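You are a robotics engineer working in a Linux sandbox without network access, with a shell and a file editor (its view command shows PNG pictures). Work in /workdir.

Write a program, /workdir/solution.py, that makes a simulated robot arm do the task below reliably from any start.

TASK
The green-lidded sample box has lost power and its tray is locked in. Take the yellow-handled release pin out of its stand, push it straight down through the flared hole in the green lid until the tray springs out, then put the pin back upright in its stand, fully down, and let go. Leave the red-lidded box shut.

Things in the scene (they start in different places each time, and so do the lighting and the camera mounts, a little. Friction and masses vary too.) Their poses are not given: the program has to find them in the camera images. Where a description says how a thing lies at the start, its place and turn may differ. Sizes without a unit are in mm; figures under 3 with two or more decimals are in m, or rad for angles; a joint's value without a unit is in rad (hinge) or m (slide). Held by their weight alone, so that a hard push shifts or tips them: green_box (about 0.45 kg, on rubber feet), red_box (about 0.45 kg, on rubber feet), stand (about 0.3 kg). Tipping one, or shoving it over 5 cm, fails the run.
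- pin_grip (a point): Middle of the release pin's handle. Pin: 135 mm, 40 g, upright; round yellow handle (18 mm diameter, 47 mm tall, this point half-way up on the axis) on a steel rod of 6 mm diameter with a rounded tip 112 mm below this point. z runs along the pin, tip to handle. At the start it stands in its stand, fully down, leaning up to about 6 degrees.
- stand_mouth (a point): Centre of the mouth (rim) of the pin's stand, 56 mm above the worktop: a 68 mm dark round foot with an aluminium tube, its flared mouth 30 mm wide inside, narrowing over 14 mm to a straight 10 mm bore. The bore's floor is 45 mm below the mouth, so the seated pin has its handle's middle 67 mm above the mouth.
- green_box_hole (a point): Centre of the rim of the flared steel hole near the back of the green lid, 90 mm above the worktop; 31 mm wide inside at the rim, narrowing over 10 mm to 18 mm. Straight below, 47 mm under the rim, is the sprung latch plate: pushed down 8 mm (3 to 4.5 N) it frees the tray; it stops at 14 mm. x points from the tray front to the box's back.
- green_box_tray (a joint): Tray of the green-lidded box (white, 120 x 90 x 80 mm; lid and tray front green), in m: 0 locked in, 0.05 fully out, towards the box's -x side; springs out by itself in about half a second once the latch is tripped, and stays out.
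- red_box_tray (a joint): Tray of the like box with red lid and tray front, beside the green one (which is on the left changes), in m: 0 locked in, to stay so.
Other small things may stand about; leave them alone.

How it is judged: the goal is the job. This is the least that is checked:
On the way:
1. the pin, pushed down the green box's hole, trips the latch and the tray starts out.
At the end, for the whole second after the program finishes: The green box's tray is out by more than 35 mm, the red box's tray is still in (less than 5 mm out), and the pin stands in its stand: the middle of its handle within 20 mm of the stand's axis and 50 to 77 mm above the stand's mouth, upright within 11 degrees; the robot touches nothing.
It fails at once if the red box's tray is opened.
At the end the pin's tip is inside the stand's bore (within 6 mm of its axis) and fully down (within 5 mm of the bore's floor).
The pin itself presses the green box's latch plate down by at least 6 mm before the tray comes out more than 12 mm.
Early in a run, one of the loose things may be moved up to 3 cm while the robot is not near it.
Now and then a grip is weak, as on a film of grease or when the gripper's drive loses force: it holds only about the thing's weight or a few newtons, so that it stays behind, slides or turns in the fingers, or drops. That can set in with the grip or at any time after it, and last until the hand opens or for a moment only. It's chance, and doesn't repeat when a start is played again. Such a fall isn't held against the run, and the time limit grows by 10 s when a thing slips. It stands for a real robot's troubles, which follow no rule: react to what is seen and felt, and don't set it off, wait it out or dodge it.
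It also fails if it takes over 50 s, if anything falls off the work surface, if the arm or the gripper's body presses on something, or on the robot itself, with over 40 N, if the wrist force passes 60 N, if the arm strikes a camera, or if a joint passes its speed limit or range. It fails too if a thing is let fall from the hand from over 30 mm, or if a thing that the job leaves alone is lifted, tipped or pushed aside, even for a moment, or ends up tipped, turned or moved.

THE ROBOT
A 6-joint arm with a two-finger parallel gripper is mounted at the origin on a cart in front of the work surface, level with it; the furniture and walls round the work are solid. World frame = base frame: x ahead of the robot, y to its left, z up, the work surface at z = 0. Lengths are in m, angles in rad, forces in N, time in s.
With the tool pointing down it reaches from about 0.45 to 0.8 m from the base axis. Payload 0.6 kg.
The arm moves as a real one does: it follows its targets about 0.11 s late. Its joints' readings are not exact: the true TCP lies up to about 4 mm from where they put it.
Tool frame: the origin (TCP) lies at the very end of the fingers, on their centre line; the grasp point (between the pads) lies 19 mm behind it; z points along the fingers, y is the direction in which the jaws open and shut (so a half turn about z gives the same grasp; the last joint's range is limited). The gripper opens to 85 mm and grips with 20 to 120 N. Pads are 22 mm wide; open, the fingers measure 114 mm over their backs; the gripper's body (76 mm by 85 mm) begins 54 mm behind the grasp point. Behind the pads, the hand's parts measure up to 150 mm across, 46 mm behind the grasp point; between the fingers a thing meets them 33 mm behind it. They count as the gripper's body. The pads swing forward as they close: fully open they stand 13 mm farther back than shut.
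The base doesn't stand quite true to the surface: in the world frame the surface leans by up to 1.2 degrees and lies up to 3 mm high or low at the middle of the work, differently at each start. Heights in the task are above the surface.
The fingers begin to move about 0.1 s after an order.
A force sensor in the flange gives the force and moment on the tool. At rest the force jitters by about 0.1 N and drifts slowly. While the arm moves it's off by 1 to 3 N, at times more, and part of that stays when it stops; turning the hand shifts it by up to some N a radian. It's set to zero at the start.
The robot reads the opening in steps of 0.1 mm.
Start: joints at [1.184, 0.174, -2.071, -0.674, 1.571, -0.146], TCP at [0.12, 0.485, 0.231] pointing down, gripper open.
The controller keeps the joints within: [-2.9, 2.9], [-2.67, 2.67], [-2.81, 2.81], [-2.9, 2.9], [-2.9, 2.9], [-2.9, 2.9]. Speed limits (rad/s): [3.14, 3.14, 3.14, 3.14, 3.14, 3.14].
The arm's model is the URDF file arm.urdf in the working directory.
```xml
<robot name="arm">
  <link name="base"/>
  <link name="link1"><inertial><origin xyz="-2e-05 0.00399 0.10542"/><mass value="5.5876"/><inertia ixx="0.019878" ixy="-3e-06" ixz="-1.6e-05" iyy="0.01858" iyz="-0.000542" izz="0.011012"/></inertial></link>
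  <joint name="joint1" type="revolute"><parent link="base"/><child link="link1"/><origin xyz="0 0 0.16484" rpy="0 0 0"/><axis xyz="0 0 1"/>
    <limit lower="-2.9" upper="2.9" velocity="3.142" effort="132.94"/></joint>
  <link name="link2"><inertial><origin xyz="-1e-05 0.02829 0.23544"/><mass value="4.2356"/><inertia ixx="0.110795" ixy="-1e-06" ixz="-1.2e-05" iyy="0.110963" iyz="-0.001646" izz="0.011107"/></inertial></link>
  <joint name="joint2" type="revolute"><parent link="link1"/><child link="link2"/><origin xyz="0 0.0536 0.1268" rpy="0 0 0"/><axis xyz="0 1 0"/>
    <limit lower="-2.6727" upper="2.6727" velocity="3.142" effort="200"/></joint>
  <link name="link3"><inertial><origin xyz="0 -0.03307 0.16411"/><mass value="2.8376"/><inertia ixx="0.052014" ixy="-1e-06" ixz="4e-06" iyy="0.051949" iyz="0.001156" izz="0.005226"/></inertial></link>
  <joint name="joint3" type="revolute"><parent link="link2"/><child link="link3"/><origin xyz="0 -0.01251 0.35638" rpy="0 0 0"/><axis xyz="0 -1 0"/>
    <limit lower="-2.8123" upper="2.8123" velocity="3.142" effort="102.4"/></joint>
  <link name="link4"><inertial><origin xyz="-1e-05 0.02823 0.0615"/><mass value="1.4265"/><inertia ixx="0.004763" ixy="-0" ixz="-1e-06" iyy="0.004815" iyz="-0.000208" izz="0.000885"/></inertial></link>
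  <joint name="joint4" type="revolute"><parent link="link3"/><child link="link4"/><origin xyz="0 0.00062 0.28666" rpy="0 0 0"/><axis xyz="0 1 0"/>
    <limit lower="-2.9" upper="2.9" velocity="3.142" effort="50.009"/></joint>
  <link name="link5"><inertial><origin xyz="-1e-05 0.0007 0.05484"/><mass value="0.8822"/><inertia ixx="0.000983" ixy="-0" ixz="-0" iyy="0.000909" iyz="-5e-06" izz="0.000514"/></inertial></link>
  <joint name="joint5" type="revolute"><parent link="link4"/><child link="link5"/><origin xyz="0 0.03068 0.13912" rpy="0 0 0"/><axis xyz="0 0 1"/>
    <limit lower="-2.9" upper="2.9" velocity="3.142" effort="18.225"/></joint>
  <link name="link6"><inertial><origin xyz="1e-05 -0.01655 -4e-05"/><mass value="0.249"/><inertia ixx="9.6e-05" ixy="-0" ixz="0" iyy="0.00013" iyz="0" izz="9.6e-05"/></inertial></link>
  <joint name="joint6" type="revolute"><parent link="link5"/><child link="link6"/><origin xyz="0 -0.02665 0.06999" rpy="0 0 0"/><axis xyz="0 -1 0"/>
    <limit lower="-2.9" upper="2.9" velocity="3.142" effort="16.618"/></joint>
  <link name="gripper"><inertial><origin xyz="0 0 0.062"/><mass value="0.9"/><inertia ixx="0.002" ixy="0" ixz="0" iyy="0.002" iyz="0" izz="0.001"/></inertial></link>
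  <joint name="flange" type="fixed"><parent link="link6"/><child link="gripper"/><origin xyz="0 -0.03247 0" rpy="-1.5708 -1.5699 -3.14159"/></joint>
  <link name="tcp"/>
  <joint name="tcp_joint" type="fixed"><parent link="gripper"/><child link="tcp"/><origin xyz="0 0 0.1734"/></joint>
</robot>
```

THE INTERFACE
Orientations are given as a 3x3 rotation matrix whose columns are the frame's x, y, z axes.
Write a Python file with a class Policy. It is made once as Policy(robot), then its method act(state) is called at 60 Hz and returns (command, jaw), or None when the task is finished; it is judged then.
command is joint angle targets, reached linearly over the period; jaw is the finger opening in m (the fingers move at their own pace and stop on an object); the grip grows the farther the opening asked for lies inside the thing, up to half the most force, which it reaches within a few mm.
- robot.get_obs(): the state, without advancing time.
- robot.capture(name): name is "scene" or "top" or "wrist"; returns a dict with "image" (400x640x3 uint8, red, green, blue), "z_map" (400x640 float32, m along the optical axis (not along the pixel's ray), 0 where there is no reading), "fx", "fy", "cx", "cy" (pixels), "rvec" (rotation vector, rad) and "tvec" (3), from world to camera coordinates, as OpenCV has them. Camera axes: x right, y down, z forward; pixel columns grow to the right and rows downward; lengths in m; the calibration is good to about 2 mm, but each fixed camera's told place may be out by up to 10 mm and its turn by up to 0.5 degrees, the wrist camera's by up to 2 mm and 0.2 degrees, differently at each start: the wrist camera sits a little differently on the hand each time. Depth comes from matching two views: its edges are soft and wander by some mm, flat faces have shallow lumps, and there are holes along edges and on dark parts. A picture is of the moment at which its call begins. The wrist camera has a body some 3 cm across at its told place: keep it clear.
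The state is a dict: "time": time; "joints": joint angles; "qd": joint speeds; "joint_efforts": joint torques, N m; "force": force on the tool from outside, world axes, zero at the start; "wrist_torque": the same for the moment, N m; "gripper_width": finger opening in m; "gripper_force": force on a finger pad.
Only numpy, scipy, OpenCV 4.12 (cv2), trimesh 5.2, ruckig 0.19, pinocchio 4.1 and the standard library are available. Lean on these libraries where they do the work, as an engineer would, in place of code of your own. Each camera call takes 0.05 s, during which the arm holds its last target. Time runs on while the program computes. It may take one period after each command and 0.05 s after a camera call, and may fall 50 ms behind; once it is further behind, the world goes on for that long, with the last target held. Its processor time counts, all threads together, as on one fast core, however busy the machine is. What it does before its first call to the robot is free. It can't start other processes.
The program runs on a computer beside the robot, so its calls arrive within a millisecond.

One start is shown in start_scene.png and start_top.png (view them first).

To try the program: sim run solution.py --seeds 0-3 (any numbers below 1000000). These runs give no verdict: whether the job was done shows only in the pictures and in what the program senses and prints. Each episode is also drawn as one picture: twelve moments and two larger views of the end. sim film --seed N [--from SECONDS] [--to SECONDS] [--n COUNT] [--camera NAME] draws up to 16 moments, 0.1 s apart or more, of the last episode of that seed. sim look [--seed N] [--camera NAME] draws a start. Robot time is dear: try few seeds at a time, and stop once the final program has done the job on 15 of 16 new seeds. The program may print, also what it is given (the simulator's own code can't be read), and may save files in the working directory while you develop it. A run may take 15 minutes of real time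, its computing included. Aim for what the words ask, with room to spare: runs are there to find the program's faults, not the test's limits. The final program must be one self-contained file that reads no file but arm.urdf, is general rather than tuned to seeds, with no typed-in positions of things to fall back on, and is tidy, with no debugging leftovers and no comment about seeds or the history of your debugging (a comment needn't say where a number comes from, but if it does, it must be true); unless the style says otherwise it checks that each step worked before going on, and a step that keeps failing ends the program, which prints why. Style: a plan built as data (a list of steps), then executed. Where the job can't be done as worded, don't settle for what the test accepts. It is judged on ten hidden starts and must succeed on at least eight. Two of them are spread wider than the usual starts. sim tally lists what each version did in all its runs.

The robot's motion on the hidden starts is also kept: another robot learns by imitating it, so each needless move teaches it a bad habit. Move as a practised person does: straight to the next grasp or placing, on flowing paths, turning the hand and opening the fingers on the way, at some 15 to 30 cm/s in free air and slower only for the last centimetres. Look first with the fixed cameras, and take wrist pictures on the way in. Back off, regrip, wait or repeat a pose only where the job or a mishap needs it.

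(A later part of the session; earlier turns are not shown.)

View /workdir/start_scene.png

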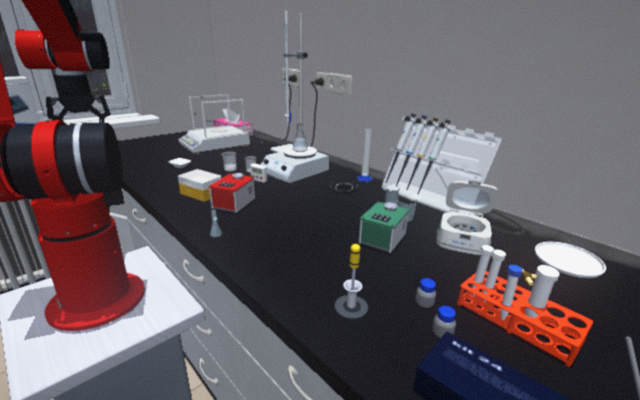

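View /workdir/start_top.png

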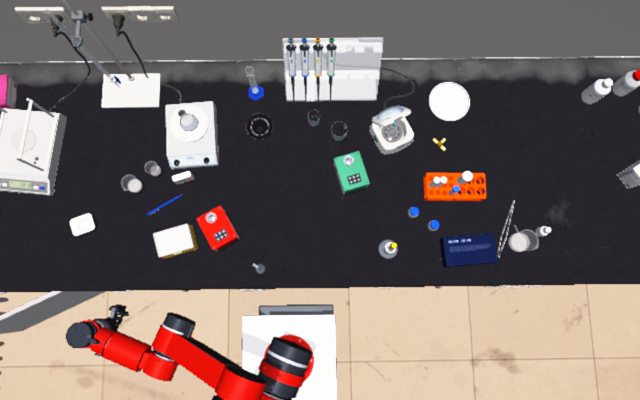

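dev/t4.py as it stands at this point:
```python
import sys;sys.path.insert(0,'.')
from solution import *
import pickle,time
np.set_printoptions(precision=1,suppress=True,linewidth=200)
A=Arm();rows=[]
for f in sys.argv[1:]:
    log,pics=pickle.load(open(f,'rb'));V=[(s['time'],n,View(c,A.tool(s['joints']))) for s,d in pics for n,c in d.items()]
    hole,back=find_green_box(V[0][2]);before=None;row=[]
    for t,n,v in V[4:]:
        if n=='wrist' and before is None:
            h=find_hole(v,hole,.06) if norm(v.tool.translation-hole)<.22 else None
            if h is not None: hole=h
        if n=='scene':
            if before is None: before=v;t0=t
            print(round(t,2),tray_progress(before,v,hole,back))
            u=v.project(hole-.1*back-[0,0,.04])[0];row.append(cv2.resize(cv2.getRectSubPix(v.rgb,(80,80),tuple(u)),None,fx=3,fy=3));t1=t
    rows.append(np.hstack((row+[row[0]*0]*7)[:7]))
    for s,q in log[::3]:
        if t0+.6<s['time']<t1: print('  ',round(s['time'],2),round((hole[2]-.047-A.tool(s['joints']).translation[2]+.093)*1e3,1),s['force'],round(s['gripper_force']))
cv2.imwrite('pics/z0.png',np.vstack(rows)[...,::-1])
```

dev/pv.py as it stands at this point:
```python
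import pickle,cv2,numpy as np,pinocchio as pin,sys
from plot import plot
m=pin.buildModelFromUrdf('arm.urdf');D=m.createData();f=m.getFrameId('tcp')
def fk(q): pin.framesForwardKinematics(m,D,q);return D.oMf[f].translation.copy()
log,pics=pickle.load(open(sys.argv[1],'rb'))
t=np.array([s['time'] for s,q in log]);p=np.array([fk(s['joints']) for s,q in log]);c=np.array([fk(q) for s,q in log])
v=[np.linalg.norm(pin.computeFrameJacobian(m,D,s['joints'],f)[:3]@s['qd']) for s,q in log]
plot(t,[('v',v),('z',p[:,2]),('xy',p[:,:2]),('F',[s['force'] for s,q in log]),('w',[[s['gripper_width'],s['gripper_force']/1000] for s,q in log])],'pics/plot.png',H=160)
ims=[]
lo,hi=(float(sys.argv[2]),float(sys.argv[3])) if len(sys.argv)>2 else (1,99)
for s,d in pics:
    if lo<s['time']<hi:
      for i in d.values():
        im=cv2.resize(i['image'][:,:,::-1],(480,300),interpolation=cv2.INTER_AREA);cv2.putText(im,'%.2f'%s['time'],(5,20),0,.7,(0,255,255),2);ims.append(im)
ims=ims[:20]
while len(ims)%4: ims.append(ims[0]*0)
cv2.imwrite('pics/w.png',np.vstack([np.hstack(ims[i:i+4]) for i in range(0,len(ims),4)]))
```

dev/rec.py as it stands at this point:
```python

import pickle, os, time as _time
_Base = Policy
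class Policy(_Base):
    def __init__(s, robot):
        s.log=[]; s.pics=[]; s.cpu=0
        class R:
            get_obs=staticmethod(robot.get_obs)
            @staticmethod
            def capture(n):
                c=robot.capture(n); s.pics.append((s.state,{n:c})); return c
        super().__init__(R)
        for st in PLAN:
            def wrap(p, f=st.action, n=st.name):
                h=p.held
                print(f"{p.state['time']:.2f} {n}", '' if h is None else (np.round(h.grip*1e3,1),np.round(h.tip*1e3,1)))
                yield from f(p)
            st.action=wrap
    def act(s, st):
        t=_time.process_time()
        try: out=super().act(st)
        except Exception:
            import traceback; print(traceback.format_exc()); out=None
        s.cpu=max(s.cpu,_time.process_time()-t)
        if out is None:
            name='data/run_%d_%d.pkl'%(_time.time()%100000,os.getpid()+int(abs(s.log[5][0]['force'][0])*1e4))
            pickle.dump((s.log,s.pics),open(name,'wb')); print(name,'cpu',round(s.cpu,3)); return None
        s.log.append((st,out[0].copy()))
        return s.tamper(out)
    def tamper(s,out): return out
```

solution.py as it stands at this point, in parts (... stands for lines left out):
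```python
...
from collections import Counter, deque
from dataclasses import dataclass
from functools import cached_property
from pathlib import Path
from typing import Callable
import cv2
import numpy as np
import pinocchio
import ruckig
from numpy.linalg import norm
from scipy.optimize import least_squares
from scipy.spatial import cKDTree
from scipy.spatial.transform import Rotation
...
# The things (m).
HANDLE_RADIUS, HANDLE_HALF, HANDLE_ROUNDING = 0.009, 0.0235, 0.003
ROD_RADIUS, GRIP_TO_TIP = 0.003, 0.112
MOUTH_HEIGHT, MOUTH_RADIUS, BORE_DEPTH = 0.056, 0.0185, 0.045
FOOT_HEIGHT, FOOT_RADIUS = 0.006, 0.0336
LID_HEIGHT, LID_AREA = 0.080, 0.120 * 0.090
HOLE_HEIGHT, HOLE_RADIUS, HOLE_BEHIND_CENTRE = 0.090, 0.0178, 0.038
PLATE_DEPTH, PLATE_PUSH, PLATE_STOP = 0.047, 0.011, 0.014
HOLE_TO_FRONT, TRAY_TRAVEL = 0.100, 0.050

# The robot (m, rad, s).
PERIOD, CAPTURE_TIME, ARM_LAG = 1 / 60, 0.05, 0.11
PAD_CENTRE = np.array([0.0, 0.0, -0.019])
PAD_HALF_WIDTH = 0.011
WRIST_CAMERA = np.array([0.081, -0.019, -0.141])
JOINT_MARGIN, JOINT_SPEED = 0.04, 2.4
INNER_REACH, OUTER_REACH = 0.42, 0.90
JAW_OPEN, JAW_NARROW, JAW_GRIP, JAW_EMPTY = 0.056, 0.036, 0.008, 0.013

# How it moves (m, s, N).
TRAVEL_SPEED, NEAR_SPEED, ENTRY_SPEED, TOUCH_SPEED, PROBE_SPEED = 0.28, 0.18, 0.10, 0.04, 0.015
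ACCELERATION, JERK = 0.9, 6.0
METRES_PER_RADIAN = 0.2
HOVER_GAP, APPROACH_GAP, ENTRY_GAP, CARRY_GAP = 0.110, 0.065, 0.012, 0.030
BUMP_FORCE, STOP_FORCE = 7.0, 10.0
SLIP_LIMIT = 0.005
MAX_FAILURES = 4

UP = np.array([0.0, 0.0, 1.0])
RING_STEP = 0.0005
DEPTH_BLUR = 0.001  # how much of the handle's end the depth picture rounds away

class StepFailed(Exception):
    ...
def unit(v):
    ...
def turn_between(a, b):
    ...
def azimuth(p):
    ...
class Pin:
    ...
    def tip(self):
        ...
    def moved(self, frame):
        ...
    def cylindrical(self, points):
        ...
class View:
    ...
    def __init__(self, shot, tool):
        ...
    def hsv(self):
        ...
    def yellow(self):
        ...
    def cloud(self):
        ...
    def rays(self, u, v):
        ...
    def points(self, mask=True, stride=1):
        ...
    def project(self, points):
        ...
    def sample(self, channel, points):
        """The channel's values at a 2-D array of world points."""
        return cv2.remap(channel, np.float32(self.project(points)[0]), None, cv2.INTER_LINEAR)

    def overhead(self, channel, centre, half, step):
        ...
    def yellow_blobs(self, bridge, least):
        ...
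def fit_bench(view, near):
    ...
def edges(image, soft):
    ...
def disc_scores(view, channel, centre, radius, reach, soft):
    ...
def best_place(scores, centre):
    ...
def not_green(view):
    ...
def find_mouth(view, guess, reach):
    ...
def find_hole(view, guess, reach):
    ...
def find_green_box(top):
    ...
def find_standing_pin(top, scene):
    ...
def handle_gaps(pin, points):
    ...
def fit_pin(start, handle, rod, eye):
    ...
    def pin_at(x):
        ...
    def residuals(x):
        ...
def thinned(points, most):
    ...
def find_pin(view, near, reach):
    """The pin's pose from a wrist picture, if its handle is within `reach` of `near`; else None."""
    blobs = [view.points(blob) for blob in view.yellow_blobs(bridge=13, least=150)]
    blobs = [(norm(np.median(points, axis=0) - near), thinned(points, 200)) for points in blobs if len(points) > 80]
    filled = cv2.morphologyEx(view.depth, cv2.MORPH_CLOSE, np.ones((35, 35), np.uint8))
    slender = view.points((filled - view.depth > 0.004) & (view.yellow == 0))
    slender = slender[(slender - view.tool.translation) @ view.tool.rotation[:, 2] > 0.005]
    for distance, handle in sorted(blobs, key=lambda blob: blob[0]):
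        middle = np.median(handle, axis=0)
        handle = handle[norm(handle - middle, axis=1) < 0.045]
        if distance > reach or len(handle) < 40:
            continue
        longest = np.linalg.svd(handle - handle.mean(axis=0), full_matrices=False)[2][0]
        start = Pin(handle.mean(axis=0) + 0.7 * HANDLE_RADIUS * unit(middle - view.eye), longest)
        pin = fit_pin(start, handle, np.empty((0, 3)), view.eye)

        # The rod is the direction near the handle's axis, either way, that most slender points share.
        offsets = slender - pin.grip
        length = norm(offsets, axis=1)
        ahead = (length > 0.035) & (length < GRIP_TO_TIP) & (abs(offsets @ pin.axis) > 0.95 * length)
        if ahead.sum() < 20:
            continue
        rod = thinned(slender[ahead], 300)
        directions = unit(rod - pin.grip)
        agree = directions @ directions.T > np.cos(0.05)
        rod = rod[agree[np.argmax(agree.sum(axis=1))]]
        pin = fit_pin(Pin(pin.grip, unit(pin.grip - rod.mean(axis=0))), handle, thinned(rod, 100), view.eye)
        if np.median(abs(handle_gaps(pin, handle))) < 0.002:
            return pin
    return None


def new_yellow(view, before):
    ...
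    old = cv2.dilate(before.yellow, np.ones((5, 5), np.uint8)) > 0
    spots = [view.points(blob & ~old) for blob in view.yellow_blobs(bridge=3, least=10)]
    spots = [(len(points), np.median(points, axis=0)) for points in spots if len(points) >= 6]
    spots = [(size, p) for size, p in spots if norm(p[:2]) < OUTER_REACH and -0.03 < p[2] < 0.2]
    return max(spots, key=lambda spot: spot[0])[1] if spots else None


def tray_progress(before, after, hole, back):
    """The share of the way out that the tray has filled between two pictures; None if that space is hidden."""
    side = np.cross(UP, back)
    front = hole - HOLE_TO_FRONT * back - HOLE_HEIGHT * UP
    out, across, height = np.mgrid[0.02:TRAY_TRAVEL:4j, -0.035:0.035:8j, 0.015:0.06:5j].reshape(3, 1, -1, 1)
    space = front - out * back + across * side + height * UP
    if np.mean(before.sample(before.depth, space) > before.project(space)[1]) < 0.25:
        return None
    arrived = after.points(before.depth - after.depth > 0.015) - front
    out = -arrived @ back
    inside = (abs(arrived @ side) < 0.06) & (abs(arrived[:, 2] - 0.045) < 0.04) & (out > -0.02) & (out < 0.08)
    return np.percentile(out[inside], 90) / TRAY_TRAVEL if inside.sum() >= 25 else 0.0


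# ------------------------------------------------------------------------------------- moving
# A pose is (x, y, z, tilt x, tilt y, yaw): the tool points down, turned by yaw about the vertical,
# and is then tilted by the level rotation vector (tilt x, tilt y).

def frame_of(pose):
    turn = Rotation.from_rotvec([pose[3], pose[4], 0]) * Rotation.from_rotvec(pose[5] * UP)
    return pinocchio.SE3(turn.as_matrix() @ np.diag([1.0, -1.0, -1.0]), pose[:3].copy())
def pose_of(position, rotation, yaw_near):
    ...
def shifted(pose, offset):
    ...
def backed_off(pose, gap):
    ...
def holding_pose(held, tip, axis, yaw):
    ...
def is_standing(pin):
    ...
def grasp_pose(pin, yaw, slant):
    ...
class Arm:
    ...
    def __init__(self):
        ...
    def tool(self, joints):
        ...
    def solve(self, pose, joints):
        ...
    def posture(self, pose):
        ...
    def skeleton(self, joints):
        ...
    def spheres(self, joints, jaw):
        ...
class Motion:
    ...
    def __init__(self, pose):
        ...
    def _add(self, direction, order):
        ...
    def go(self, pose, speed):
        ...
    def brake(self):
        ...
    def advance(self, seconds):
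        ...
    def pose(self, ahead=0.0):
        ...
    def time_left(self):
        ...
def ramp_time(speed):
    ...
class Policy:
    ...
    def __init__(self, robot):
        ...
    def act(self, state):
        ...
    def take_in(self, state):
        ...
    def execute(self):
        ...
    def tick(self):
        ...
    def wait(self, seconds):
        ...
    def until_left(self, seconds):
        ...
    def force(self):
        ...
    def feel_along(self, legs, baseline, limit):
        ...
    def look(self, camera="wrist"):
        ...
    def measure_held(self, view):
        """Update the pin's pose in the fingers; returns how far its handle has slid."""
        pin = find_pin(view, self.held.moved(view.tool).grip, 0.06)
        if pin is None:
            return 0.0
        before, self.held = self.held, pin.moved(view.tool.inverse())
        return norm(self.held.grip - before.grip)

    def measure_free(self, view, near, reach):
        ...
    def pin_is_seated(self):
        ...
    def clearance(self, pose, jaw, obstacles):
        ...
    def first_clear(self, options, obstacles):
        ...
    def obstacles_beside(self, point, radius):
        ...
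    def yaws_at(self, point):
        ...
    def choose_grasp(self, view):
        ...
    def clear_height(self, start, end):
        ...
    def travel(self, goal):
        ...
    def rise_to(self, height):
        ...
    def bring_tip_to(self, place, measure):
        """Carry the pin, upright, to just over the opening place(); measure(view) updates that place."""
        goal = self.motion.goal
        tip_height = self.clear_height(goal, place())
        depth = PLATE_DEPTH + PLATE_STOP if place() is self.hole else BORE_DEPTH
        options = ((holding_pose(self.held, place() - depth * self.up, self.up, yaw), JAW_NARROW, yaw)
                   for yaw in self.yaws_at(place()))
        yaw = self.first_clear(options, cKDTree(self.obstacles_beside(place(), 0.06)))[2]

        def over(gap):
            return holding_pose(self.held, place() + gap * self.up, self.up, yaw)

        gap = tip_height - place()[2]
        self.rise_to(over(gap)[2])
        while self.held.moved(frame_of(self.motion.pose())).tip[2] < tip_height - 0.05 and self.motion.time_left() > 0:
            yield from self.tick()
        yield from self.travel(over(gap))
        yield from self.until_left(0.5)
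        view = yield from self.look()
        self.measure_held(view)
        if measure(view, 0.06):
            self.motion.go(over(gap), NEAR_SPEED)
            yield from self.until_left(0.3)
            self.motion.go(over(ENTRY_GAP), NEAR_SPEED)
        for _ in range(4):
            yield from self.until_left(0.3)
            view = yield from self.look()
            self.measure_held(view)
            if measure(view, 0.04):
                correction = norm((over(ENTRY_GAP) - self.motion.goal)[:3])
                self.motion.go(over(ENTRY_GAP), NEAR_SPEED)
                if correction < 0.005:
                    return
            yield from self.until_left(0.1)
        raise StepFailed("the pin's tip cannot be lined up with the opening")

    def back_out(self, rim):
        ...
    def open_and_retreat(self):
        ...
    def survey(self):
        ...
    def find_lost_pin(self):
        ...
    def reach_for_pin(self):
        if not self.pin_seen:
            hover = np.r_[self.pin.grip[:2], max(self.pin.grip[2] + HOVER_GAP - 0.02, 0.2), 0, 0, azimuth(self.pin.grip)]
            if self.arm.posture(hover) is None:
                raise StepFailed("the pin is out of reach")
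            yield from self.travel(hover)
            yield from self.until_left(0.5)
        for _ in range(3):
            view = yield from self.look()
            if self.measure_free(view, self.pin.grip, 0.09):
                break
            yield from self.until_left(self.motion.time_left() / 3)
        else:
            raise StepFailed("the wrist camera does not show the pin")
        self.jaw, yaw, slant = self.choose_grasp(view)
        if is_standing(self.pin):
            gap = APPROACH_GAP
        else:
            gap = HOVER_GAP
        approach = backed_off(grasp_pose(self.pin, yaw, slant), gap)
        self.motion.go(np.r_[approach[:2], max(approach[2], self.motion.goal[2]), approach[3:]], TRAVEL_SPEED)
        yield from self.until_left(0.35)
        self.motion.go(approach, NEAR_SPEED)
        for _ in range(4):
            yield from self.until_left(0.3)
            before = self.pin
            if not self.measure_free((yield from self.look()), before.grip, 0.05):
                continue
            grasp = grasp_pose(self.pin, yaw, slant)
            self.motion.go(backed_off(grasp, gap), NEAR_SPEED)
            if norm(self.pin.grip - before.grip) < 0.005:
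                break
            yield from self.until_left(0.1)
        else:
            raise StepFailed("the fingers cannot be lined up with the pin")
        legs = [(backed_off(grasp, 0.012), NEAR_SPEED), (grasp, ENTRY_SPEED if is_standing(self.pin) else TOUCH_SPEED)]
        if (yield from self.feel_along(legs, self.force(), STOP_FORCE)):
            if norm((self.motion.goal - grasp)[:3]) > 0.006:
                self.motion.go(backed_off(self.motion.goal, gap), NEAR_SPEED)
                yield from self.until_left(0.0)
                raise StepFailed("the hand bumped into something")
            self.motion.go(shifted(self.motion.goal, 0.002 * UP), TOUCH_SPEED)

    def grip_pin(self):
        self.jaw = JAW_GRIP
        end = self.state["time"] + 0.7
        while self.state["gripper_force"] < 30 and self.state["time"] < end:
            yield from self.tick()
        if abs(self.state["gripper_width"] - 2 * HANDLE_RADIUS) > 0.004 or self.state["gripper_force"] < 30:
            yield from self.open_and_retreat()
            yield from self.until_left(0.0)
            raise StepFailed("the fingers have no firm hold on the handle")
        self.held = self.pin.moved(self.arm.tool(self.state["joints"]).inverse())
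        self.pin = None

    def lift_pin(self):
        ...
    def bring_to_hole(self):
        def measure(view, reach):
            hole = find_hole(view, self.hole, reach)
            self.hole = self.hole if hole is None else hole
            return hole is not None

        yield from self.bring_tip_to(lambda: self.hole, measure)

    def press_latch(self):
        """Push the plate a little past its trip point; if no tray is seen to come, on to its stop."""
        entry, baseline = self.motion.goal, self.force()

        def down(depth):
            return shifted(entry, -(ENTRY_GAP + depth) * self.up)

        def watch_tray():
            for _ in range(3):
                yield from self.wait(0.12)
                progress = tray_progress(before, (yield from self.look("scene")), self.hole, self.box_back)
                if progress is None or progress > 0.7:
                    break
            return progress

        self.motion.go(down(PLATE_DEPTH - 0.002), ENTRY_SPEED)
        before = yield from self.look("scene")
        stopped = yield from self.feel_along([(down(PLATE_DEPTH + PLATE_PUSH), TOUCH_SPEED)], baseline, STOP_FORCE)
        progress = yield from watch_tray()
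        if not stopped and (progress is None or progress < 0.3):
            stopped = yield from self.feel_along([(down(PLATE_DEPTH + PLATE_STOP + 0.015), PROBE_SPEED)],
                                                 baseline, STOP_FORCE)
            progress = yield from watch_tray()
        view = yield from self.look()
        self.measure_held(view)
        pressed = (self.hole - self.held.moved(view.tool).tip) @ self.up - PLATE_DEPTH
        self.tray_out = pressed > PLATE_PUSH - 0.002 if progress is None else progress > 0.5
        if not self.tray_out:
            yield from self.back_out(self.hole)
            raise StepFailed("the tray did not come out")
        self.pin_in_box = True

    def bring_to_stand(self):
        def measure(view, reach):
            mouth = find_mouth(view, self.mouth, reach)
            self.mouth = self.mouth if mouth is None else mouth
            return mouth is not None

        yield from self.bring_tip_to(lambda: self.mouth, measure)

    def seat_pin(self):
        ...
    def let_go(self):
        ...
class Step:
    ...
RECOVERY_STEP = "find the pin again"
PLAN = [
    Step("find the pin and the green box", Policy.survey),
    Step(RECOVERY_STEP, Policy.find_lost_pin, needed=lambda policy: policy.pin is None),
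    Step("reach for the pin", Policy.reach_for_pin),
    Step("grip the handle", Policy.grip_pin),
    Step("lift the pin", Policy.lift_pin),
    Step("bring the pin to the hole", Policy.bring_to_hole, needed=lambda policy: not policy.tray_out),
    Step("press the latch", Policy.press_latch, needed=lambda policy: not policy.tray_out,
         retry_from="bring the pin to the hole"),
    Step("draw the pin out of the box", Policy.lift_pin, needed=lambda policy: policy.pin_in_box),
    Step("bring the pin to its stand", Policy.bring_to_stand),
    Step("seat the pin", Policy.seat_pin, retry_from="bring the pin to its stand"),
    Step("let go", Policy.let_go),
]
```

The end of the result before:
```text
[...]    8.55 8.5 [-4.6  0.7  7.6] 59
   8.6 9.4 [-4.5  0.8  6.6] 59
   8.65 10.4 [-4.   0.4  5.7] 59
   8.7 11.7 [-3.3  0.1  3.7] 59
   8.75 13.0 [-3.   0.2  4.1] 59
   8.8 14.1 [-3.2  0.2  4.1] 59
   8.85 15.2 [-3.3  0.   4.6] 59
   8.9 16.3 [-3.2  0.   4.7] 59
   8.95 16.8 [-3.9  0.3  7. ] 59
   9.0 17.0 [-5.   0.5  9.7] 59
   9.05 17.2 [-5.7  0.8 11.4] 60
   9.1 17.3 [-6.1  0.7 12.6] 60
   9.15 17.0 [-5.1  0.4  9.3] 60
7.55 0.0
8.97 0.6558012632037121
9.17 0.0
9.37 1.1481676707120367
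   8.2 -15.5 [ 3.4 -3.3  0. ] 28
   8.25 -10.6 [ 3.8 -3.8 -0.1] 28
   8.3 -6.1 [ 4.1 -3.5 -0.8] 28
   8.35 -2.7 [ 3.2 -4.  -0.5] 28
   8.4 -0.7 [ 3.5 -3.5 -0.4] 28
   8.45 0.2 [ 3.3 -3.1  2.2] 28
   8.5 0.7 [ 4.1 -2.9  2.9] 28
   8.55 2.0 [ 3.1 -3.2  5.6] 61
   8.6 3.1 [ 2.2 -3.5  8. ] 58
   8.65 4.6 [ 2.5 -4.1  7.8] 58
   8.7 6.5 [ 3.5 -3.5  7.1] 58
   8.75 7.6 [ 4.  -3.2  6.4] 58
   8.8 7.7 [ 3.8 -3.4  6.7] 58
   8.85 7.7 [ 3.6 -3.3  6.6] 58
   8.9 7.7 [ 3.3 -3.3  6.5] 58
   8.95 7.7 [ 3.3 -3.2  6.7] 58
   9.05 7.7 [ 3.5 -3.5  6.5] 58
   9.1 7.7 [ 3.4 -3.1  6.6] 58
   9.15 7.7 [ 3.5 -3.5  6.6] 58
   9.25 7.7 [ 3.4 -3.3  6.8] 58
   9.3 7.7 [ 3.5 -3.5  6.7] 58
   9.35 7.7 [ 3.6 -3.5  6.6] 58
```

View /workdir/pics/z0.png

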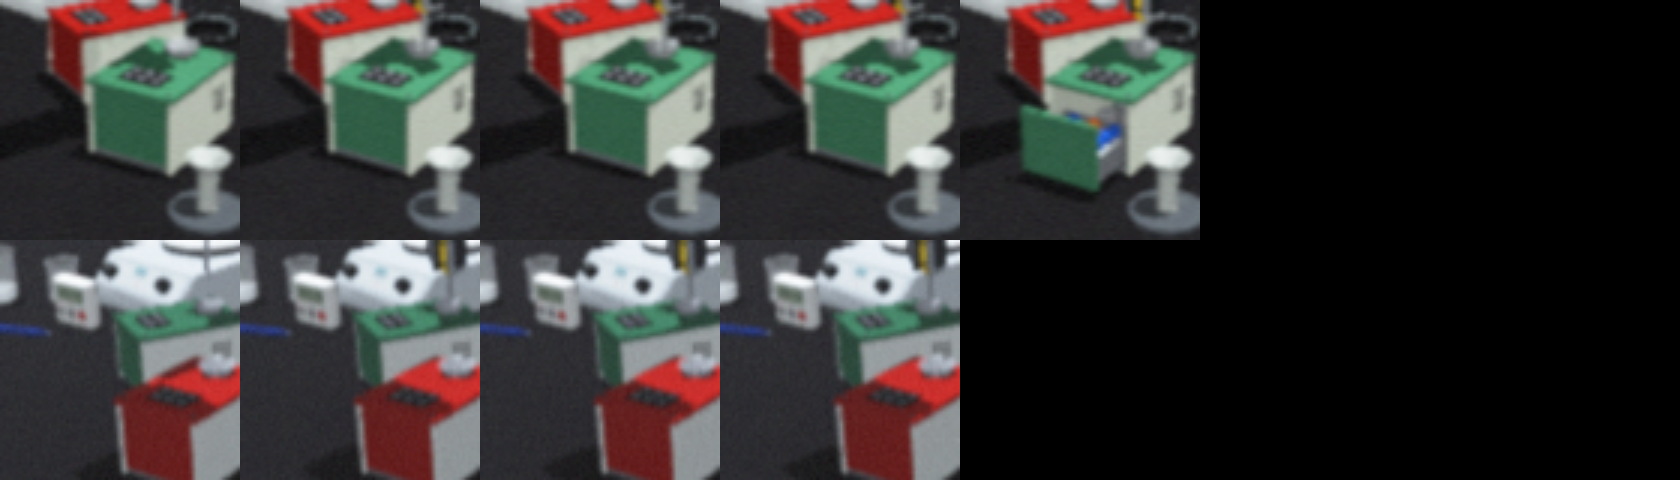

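```bash
cd /workdir; python - <<'E'
s=open('solution.py').read()
def cut(a,b,new):
    global s
    i=s.index(a);j=s.index(b,i);s=s[:i]+new+s[j:]
cut('def tray_progress','# ------------------------------------------------------------------------------------- moving','''def tray_share(before, after, hole, back):
    """How much of the place of the sprung-out tray's front has been filled between two pictures;
    None if that place is hidden."""
    out, across, height = np.mgrid[0.036:TRAY_TRAVEL:3j, -0.035:0.035:9j, 0.012:0.06:7j].reshape(3, 1, -1, 1)
    space = hole - (HOLE_TO_FRONT + out) * back + across * np.cross(UP, back) + (height - HOLE_HEIGHT) * UP
    old, new = (view.sample(view.depth, space) for view in (before, after))
    free = (old > before.project(space)[1] + 0.015) & (new > 0)
    return np.mean((old - new)[free] > 0.015) if free.mean() > 0.3 else None


''')
s=s.replace('''        """The channel's values at a 2-D array of world points."""''','''        """The channel's values at a grid of world points."""''').replace("None, cv2.INTER_LINEAR)","None, cv2.INTER_NEAREST)")
cut("        # The rod is the direction","        if np.median(abs(handle_gaps","""        # The rod is the direction near the handle's axis, either way, with the longest run of slender points.
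        offsets = slender - pin.grip
        length = norm(offsets, axis=1)
        rod = thinned(slender[(length > 0.032) & (length < GRIP_TO_TIP) & (abs(offsets @ pin.axis) > 0.96 * length)], 400)
        if len(rod) < 15:
            continue
        directions, length = unit(rod - pin.grip), norm(rod - pin.grip, axis=1)
        agree = np.float32(directions @ directions.T > np.cos(0.05))
        stretch = np.float32(np.int32(length / 0.004)[:, None] == np.arange(int(GRIP_TO_TIP / 0.004)))
        rod = rod[agree[np.argmax(np.log1p(agree @ stretch).sum(axis=1))] > 0]
        pin = fit_pin(Pin(pin.grip, unit(pin.grip - rod.mean(axis=0))), handle, thinned(rod, 100), view.eye)
""")
cut("    def press_latch","    def bring_to_stand",'''    def press_latch(self):
        """Push the latch plate down until its stop is felt, and see the tray come out."""
        entry, baseline = self.motion.goal, self.force()

        def down(depth):
            return shifted(entry, -(ENTRY_GAP + PLATE_DEPTH + depth) * self.up)

        self.motion.go(down(-0.002), ENTRY_SPEED)
        before = yield from self.look("scene")
        yield from self.feel_along([(down(PLATE_STOP + PUSH_RESERVE), TOUCH_SPEED)], baseline, STOP_FORCE)
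        view = yield from self.look()
        self.measure_held(view)
        pressed = (self.hole - self.held.moved(view.tool).tip) @ self.up - PLATE_DEPTH
        for _ in range(5):
            share = tray_share(before, (yield from self.look("scene")), self.hole, self.box_back)
            self.tray_out = pressed > PLATE_STOP - 0.003 if share is None else share > 0.4
            if self.tray_out:
                self.pin_in_box = True
                return
            yield from self.wait(0.08)
        yield from self.back_out(self.hole)
        raise StepFailed("the tray did not come out")

''')
s=s.replace("PLATE_DEPTH, PLATE_PUSH, PLATE_STOP = 0.047, 0.011, 0.014","PLATE_DEPTH, PLATE_STOP = 0.047, 0.014")
s=s.replace("TOUCH_SPEED, PROBE_SPEED = 0.28, 0.18, 0.10, 0.04, 0.015","TOUCH_SPEED = 0.28, 0.18, 0.11, 0.035")
s=s.replace("BUMP_FORCE, STOP_FORCE = 7.0, 10.0\n","PUSH_RESERVE = 0.022  # for the give of the arm, and for a pin that slides back against the palm\nBUMP_FORCE, STOP_FORCE, FIRM_GRIP = 8.0, 14.0, 40.0\n")
s=s.replace('["gripper_force"] < 30','["gripper_force"] < FIRM_GRIP').replace("until_left(0.3)\n            view","until_left(0.37)\n            view").replace("until_left(0.3)\n            before","until_left(0.37)\n            before")
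s=s.replace("""        before, self.held = self.held, pin.moved(view.tool.inverse())
        return norm(self.held.grip - before.grip)""","""        before, self.held = self.held, pin.moved(view.tool.inverse())
        return norm(self.held.grip - before.grip)""")
open('solution.py','w').write(s)
E
sed -i 's/tray_progress/tray_share/; /for s,q in log/,+1d' dev/t4.py; python dev/t4.py data/run_*
cat > dev/t5.py <<'E'
import sys;sys.path.insert(0,'.')
from solution import *
import pickle,time
np.set_printoptions(precision=1,suppress=True,linewidth=200)
A=Arm()
for f in sys.argv[1:]:
    log,pics=pickle.load(open(f,'rb'));print(f)
    for s,d in pics:
        if 'wrist' not in d: continue
        v=View(d['wrist'],A.tool(s['joints']));t=time.time();p=find_pin(v,v.tool.translation,.4);t=time.time()-t
        if p is None: print(round(s['time'],2),None);continue
        if s['gripper_width']<.02: h=p.moved(v.tool.inverse());print(round(s['time'],2),'held',h.grip*1e3,h.tip*1e3,round(t,3))
        else: print(round(s['time'],2),'free',p.grip*1e3,p.tip*1e3,round(t,3))
E
OMP_NUM_THREADS=1 python dev/t5.py data/run_*
```

```text
6.43 0.0
7.85 0.006711409395973154
8.05 0.012422360248447204
8.25 0.0
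9.18 0.9290322580645162
7.55 0.0
8.97 0.1165644171779141
9.17 0.0783132530120482
9.37 0.10240963855421686
data/run_14995_2136.pkl
2.98 free [ 521.3 -184.1  122.3] [ 520.5 -180.7   10.3] 0.023
3.47 free [ 520.9 -184.   122.5] [ 521.4 -183.9   10.5] 0.018
5.2 held [  0.1  -1.5 -19.3] [ 1.4  0.  92.7] 0.022
5.85 held [  0.1  -1.5 -19.2] [ 0.3 -1.  92.8] 0.018
6.37 held [  0.1  -1.5 -19. ] [ 0.8 -0.9 93. ] 0.026
9.25 held [ -0.   -1.2 -19.2] [ 0.8 -0.9 92.7] 0.022
9.68 held [ -0.1  -1.6 -19.2] [-0.1 -1.4 92.8] 0.02
10.3 held [ -0.   -1.5 -19.2] [ 0.4 -0.4 92.8] 0.02
10.85 held [  0.   -1.5 -19.2] [ 0.3 -0.8 92.8] 0.022
12.93 free [ 520.9 -194.9  122. ] [ 520.8 -180.4   10.9] 0.022
data/run_14997_5175.pkl
3.35 free [ 547.  -265.3  122.5] [ 548.1 -262.2   10.5] 0.017
3.83 free [ 546.6 -264.8  123. ] [ 548.6 -265.8   11. ] 0.018
5.57 held [  0.3   0.6 -18.9] [ 0.7  1.  93.1] 0.018
7.1 held [  0.3   0.6 -19. ] [ 0.4  0.5 93. ] 0.019
7.48 held [  0.4   0.8 -19. ] [ 0.2  0.5 93. ] 0.023
9.43 held [  0.3   0.7 -20.7] [-2.1  0.6 91.3] 0.019
9.87 held [  0.3   0.8 -20.7] [-2.3  0.2 91.3] 0.019
11.33 held [  0.3   0.8 -20.7] [-2.1  0.9 91.2] 0.02
11.9 held [  0.4   0.6 -20.7] [-2.1  1.2 91.2] 0.019
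13.98 free [ 538.3 -275.   122. ] [ 545.2 -259.4   11.3] 0.017
```

```bash
cd /workdir; mkdir -p old; mv data/run_* old/; cat >> dev/rec.py <<'E'
_ts=tray_share
def tray_share(*a):
    r=_ts(*a); print('   tray',r); return r
E
sed -i "s|pickle.dump((s.log,s.pics),open(name,'wb')); print(name,'cpu',round(s.cpu,3)); return None|pickle.dump((s.log,s.pics),open(name,'wb')); g=[round(x['time'],1) for x,_ in s.log if 1<x['gripper_force']<45]; print(name,'cpu',round(s.cpu,3),'weak',len(g),g[:1],g[-1:]); return None|" dev/rec.py; sed -i "s|print(f\"{p.state\['time'\]:.2f} {n}\", '' if h is None else (np.round(h.grip\*1e3,1),np.round(h.tip\*1e3,1)))|print(f\"{p.state['time']:.2f} {n[:22]}\", '' if h is None else np.round(h.tip*1e3,1),end='; ')|" dev/rec.py
cat solution.py dev/rec.py > dev/run.py; sim run dev/run.py --seeds 0,4,5,6,7,8
```

```text
seed 0: ran (14.9 s)
  peaks (forces smoothed over 0.04 s; joint_speed as a share of its limit): {'wrist_N': 18.26, 'joint_speed': 0.25}
  printed:
    0.00 find the pin and the g ; 0.13 reach for the pin ; 4.73 grip the handle ; 5.12 lift the pin [-0.3 -0.1 93.4]; 5.55 bring the pin to the h [ 0.6 -0.1 93.2]; 7.40 press the latch [ 0.8  0.8 93.4];    tray 0.7718120805369127
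    9.05 draw the pin out of th [-2.3  1.  91.2]; 9.48 bring the pin to its s [-0.4  0.6 91.3]; 11.47 seat the pin [-1.1  0.5 91.2]; 12.53 let go [-1.1  0.5 91.2]; Done after 13.6 s: the tray is out and the pin is in its stand.
    data/run_15161_5318.pkl cpu 0.048 weak 3 [5.1] [8.4]
seed 4: ran (15.4 s)
  peaks (forces smoothed over 0.04 s; joint_speed as a share of its limit): {'wrist_N': 17.57, 'joint_speed': 0.29}
  printed:
    0.00 find the pin and the g ; 0.13 reach for the pin ; 4.75 grip the handle ; 5.13 lift the pin [-0.3 -0.1 93.4]; 5.57 bring the pin to the h [ 0.1  1.3 93.4]; 7.70 press the latch [-0.1  0.4 93.3];    tray 0.9883040935672515
    9.32 draw the pin out of th [ 0.2 -0.6 93.2]; 9.75 bring the pin to its s [-0.2 -0.5 93.4]; 11.97 seat the pin [-0.8  0.8 93.3]; 13.03 let go [-0.8  0.8 93.3]; Done after 14.1 s: the tray is out and the pin is in its stand.
    data/run_15163_4390.pkl cpu 0.049 weak 2 [5.1] [13.2]
seed 5: ran (13.3 s)
  peaks (forces smoothed over 0.04 s; joint_speed as a share of its limit): {'wrist_N': 18.97, 'joint_speed': 0.26}
  printed:
    0.00 find the pin and the g ; 0.13 reach for the pin ; 4.62 grip the handle ; 5.00 lift the pin [-0.3 -0.2 93.3]; 5.43 bring the pin to the h [ 0.8  1.6 93.5]; 6.58 press the latch [ 0.4  1.  93.5];    tray 0.9606299212598425
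    8.20 draw the pin out of th [-0.2  1.1 93.3]; 8.63 bring the pin to its s [-0.1  0.5 93.4]; 9.88 seat the pin [ 0.5  1.6 93.6]; 10.95 let go [ 0.5  1.6 93.6]; Done after 12.0 s: the tray is out and the pin is in its stand.
    data/run_15160_3801.pkl cpu 0.054 weak 2 [5.0] [11.1]
seed 6: ran (16.52 s)
  peaks (forces smoothed over 0.04 s; joint_speed as a share of its limit): {'wrist_N': 19.89, 'joint_speed': 0.25}
  printed:
    0.00 find the pin and the g ; 0.13 reach for the pin ; 5.37 grip the handle ; 5.75 lift the pin [-0.2 -0.1 93.3]; 6.18 bring the pin to the h [ 1.3  0.6 92.9]; 8.57 press the latch [-0.   1.2 93.1];    tray 0.9294871794871795
    10.15 draw the pin out of th [ 0.1  1.9 92.8]; 10.58 bring the pin to its s [ 0.   1.3 93.1]; 13.10 seat the pin [-0.6  0.9 93.1]; 14.17 let go [-0.6  0.9 93.1]; Done after 15.2 s: the tray is out and the pin is in its stand.
    data/run_15165_6250.pkl cpu 0.047 weak 2 [5.7] [14.3]
seed 7: ran (13.15 s)
  peaks (forces smoothed over 0.04 s; joint_speed as a share of its limit): {'wrist_N': 19.7, 'joint_speed': 0.34}
  printed:
    0.00 find the pin and the g ; 0.13 reach for the pin ; 4.57 grip the handle ; 4.95 lift the pin [-0.3  0.  93.3]; 5.38 bring the pin to the h [ 0.7 -0.2 93.5]; 6.50 press the latch [-0.3 -0.  93.6];    tray 0.9662921348314607
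    8.12 draw the pin out of th [-0.7 -0.3 93.4]; 8.55 bring the pin to its s [ 0.5  1.2 93.5]; 9.72 seat the pin [-0.2  0.1 93.3]; 10.78 let go [-0.2  0.1 93.3]; Done after 11.8 s: the tray is out and the pin is in its stand.
    data/run_15193_2423.pkl cpu 0.056 weak 2 [4.9] [10.9]
seed 8: ran (17.15 s)
  peaks (forces smoothed over 0.04 s; joint_speed as a share of its limit): {'wrist_N': 20.29, 'joint_speed': 0.26}
  printed:
    0.00 find the pin and the g ; 0.13 reach for the pin ; 5.37 grip the handle ; 5.75 lift the pin [-0.3 -0.1 93.4]; 6.18 bring the pin to the h [ 0.5  0.4 93. ]; 8.83 press the latch [-0.3  0.  92.9];    tray 0.7851851851851852
    10.42 draw the pin out of th [-0.8 -0.8 92.9]; 10.85 bring the pin to its s [ 0.2 -0.2 92.9]; 13.72 seat the pin [-0.6  0.1 92.9]; 14.78 let go [-0.6  0.1 92.9]; Done after 15.8 s: the tray is out and the pin is in its stand.
    data/run_15205_6056.pkl cpu 0.05 weak 2 [5.7] [14.9]
seed 0 drawn, picture: /workdir/pics/film_20_0.png
seed 4 drawn, picture: /workdir/pics/film_20_4.png
seed 5 drawn, picture: /workdir/pics/film_20_5.png
seed 6 drawn, picture: /workdir/pics/film_20_6.png
seed 7 drawn, picture: /workdir/pics/film_20_7.png
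seed 8 drawn, picture: /workdir/pics/film_20_8.png
6 run
```

```bash
cd /workdir; python dev/pv.py data/run_15161_5318.pkl; sim tally; python - <<'E'
import cv2,numpy as np
ims=[cv2.imread(f'pics/film_20_{k}.png')[675:,600:] for k in (0,4,5,6,7,8)]
cv2.imwrite('pics/ends.png',np.vstack([np.hstack(ims[:3]),np.hstack(ims[3:])]))
E
```

View /workdir/pics/plot.png

View /workdir/pics/ends.png

```text
version 1, dev/grab.py: 8 runs, on seeds 0-7; peak wrist force 0 N, highest fall 0 mm, largest shift of a thing to be left alone 0 mm
version 2, dev/probe.py: 2 runs, on seeds 0-1; peak wrist force 5 N, highest fall 0 mm, largest shift of a thing to be left alone 0 mm
version 3, dev/probe2.py: 2 runs, on seeds 2-3; peak wrist force 3 N, highest fall 0 mm, largest shift of a thing to be left alone 0 mm
version 4, dev/run.py: 2 runs, on seeds 0-1; peak wrist force 12 N, highest fall 0 mm, largest shift of a thing to be left alone 0 mm
version 5, dev/run.py: 6 runs, on seeds 0,4-8; peak wrist force 20 N, highest fall 0 mm, largest shift of a thing to be left alone 0 mm
The program as it stands hasn't run.
```

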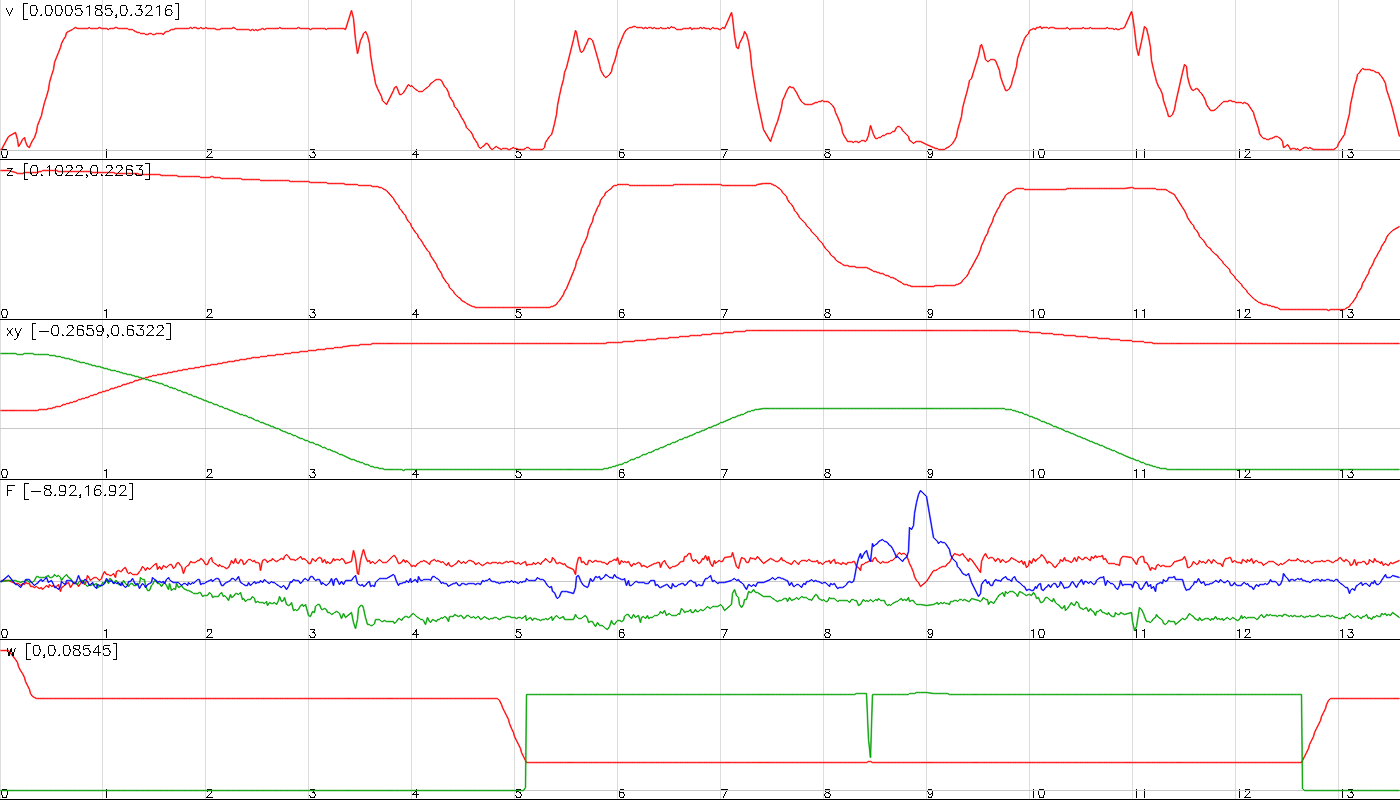

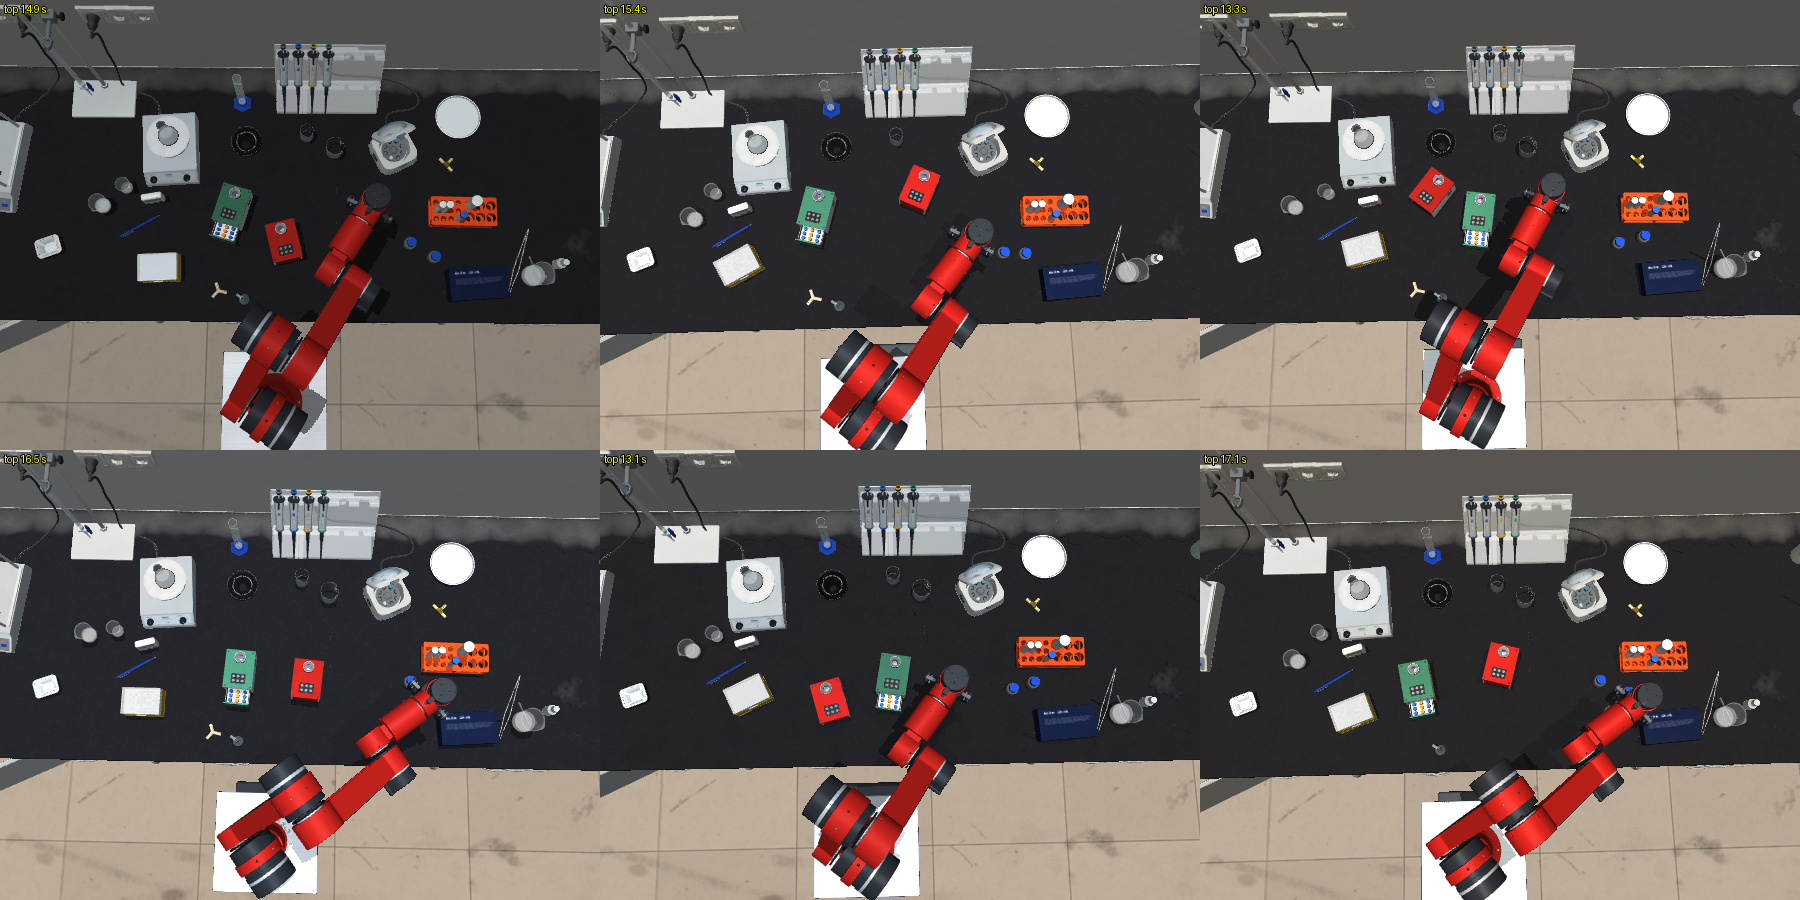

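```bash
cd /workdir; mv data/run_* old/; python - <<'E'
s=open('solution.py').read()
s=s.replace("yield from self.until_left(0.3)\n            self.motion.go(over(ENTRY_GAP)","yield from self.until_left(0.35)\n            self.motion.go(over(ENTRY_GAP)")
open('solution.py','w').write(s)
r=open('dev/rec.py').read()
r=r.replace("                h=p.held\n","                h=p.held; p.began=getattr(p,'began',{}); p.began.setdefault(n,p.state['time'])\n")
r=r.replace("    def tamper(s,out): return out\n","""    def tamper(s,out):
        if FAULT:
            n,delay,dur=FAULT; t=s.state['time']-s.began.get(n,1e9)-delay
            if 0<t<dur and out[1]<.02: return out[0],.0205
        return out
""")
open('dev/rec.py','w').write(r)
E
cat > dev/f.sh <<'E'
#!/bin/bash
# usage: f.sh name seeds fault
(cat solution.py; echo "FAULT=$3"; cat dev/rec.py) > dev/$1.py; sim run dev/$1.py --seeds $2 | grep -v "drawn\|^[0-9]* run"
E
chmod +x dev/f.sh
dev/f.sh fa 9 "('lift the pin',0,.5)"; dev/f.sh fb 10 "('draw the pin out of the box',-0,.5)";  dev/f.sh fc 4,6 "('bring the pin to the hole',.55,.2)"
```

```text
seed 9: ran (16.72 s)
  peaks (forces smoothed over 0.04 s; joint_speed as a share of its limit): {'wrist_N': 18.97, 'joint_speed': 0.38}
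  printed:
    0.00 find the pin and the g ; 0.13 reach for the pin ; 4.75 grip the handle ; 5.13 lift the pin [-0.3 -0.  93.4]; 5.8 s: 'lift the pin' failed: the pin slipped out of the fingers.
    5.90 find the pin again ; 6.72 reach for the pin ; 8.05 grip the handle ; 8.43 lift the pin [-0.4  0.3 93.4]; 8.87 bring the pin to the h [ 2.2  1.  93.1]; 9.95 press the latch [ 2.2  0.6 93.5];    tray 0.9932885906040269
    11.58 draw the pin out of th [ 1.8  0.5 93.2]; 12.02 bring the pin to its s [ 2.3  0.6 93.4]; 13.30 seat the pin [ 1.8  0.5 93.5]; 14.37 let go [ 1.8  0.5 93.5]; Done after 15.4 s: the tray is out and the pin is in its stand.
    data/run_15300_8278.pkl cpu 0.039 weak 4 [5.1] [14.5]
seed 10: ran (18.75 s)
  peaks (forces smoothed over 0.04 s; joint_speed as a share of its limit): {'wrist_N': 17.34, 'joint_speed': 0.52}
  printed:
    0.00 find the pin and the g ; 0.13 reach for the pin ; 4.92 grip the handle ; 5.30 lift the pin [-0.2 -0.  93.3]; 5.73 bring the pin to the h [ 0.2  0.8 93.1]; 7.18 press the latch [ 0.2 -0.7 92.9];    tray 0.8666666666666667
    8.80 draw the pin out of th [-1.1 -0.2 92.9]; 9.5 s: 'draw the pin out of the box' failed: the pin slipped out of the fingers.
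    9.57 find the pin again ; 10.32 reach for the pin ; 13.20 grip the handle ; 13.45 lift the pin [36.5 -1.2 84.2]; 13.88 bring the pin to its s [36.9 -1.1 83.5]; 15.33 seat the pin [36.5 -0.2 83.5]; 16.40 let go [36.5 -0.2 83.5]; Done after 17.4 s: the tray is out and the pin is in its stand.
    data/run_15342_3761.pkl cpu 0.038 weak 3 [5.3] [13.4]
seed 4: ran (19.82 s, 0.07 s of it while the program computed)
  peaks (forces smoothed over 0.04 s; joint_speed as a share of its limit): {'wrist_N': 16.79, 'joint_speed': 0.55}
  printed:
    0.00 find the pin and the g ; 0.13 reach for the pin ; 4.75 grip the handle ; 5.13 lift the pin [-0.3 -0.1 93.4]; 5.57 bring the pin to the h [ 0.1  1.3 93.4]; 6.5 s: 'bring the pin to the hole' failed: the pin slipped out of the fingers.
    6.65 find the pin again ; 7.18 reach for the pin ; 10.82 grip the handle ; 11.07 lift the pin [74.6  2.8 69. ]; 11.50 bring the pin to the h [74.6  2.8 69. ]; 13.03 press the latch [76.   0.2 68.7];    tray 0.9888888888888889
    14.68 draw the pin out of th [77.3  2.9 67.4]; 15.12 bring the pin to its s [76.4  0.2 68.8]; 17.4 s: 'bring the pin to its stand' failed: the pin's tip cannot be lined up with the opening.
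    17.40 bring the pin to its s [76.1  0.6 68.8]; 17.8 s: 'bring the pin to its stand' failed: the pin's tip cannot be lined up with the opening.
    17.77 bring the pin to its s [76.4  0.3 69. ]; 18.1 s: 'bring the pin to its stand' failed: the pin's tip cannot be lined up with the opening.
    18.10 bring the pin to its s [75.7  0.5 68.6]; 18.4 s: 'bring the pin to its stand' failed: the pin's tip cannot be lined up with the opening.
    Stopped: 'bring the pin to its stand' keeps failing.
    data/run_15390_4590.pkl cpu 0.052 weak 3 [5.1] [11.1]
seed 6: ran (10.29 s, 0.09 s of it while the program computed)
  peaks (forces smoothed over 0.04 s; joint_speed as a share of its limit): {'wrist_N': 2.35, 'joint_speed': 0.24}
  printed:
    0.00 find the pin and the g ; 0.13 reach for the pin ; 5.37 grip the handle ; 5.75 lift the pin [-0.2 -0.1 93.3]; 6.18 bring the pin to the h [ 1.3  0.6 92.9]; 7.1 s: 'bring the pin to the hole' failed: the pin slipped out of the fingers.
    7.27 find the pin again ; 7.78 reach for the pin ; 7.8 s: 'reach for the pin' failed: the hand has no room there.
    7.85 find the pin again ; 8.13 reach for the pin ; 8.2 s: 'reach for the pin' failed: the hand has no room there.
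    8.20 find the pin again ; 8.48 reach for the pin ; 8.6 s: 'reach for the pin' failed: the hand has no room there.
    8.55 find the pin again ; 8.83 reach for the pin ; 8.9 s: 'reach for the pin' failed: the hand has no room there.
    Stopped: 'reach for the pin' keeps failing.
    data/run_15368_6448.pkl cpu 0.042 weak 2 [5.7] [6.9]
```

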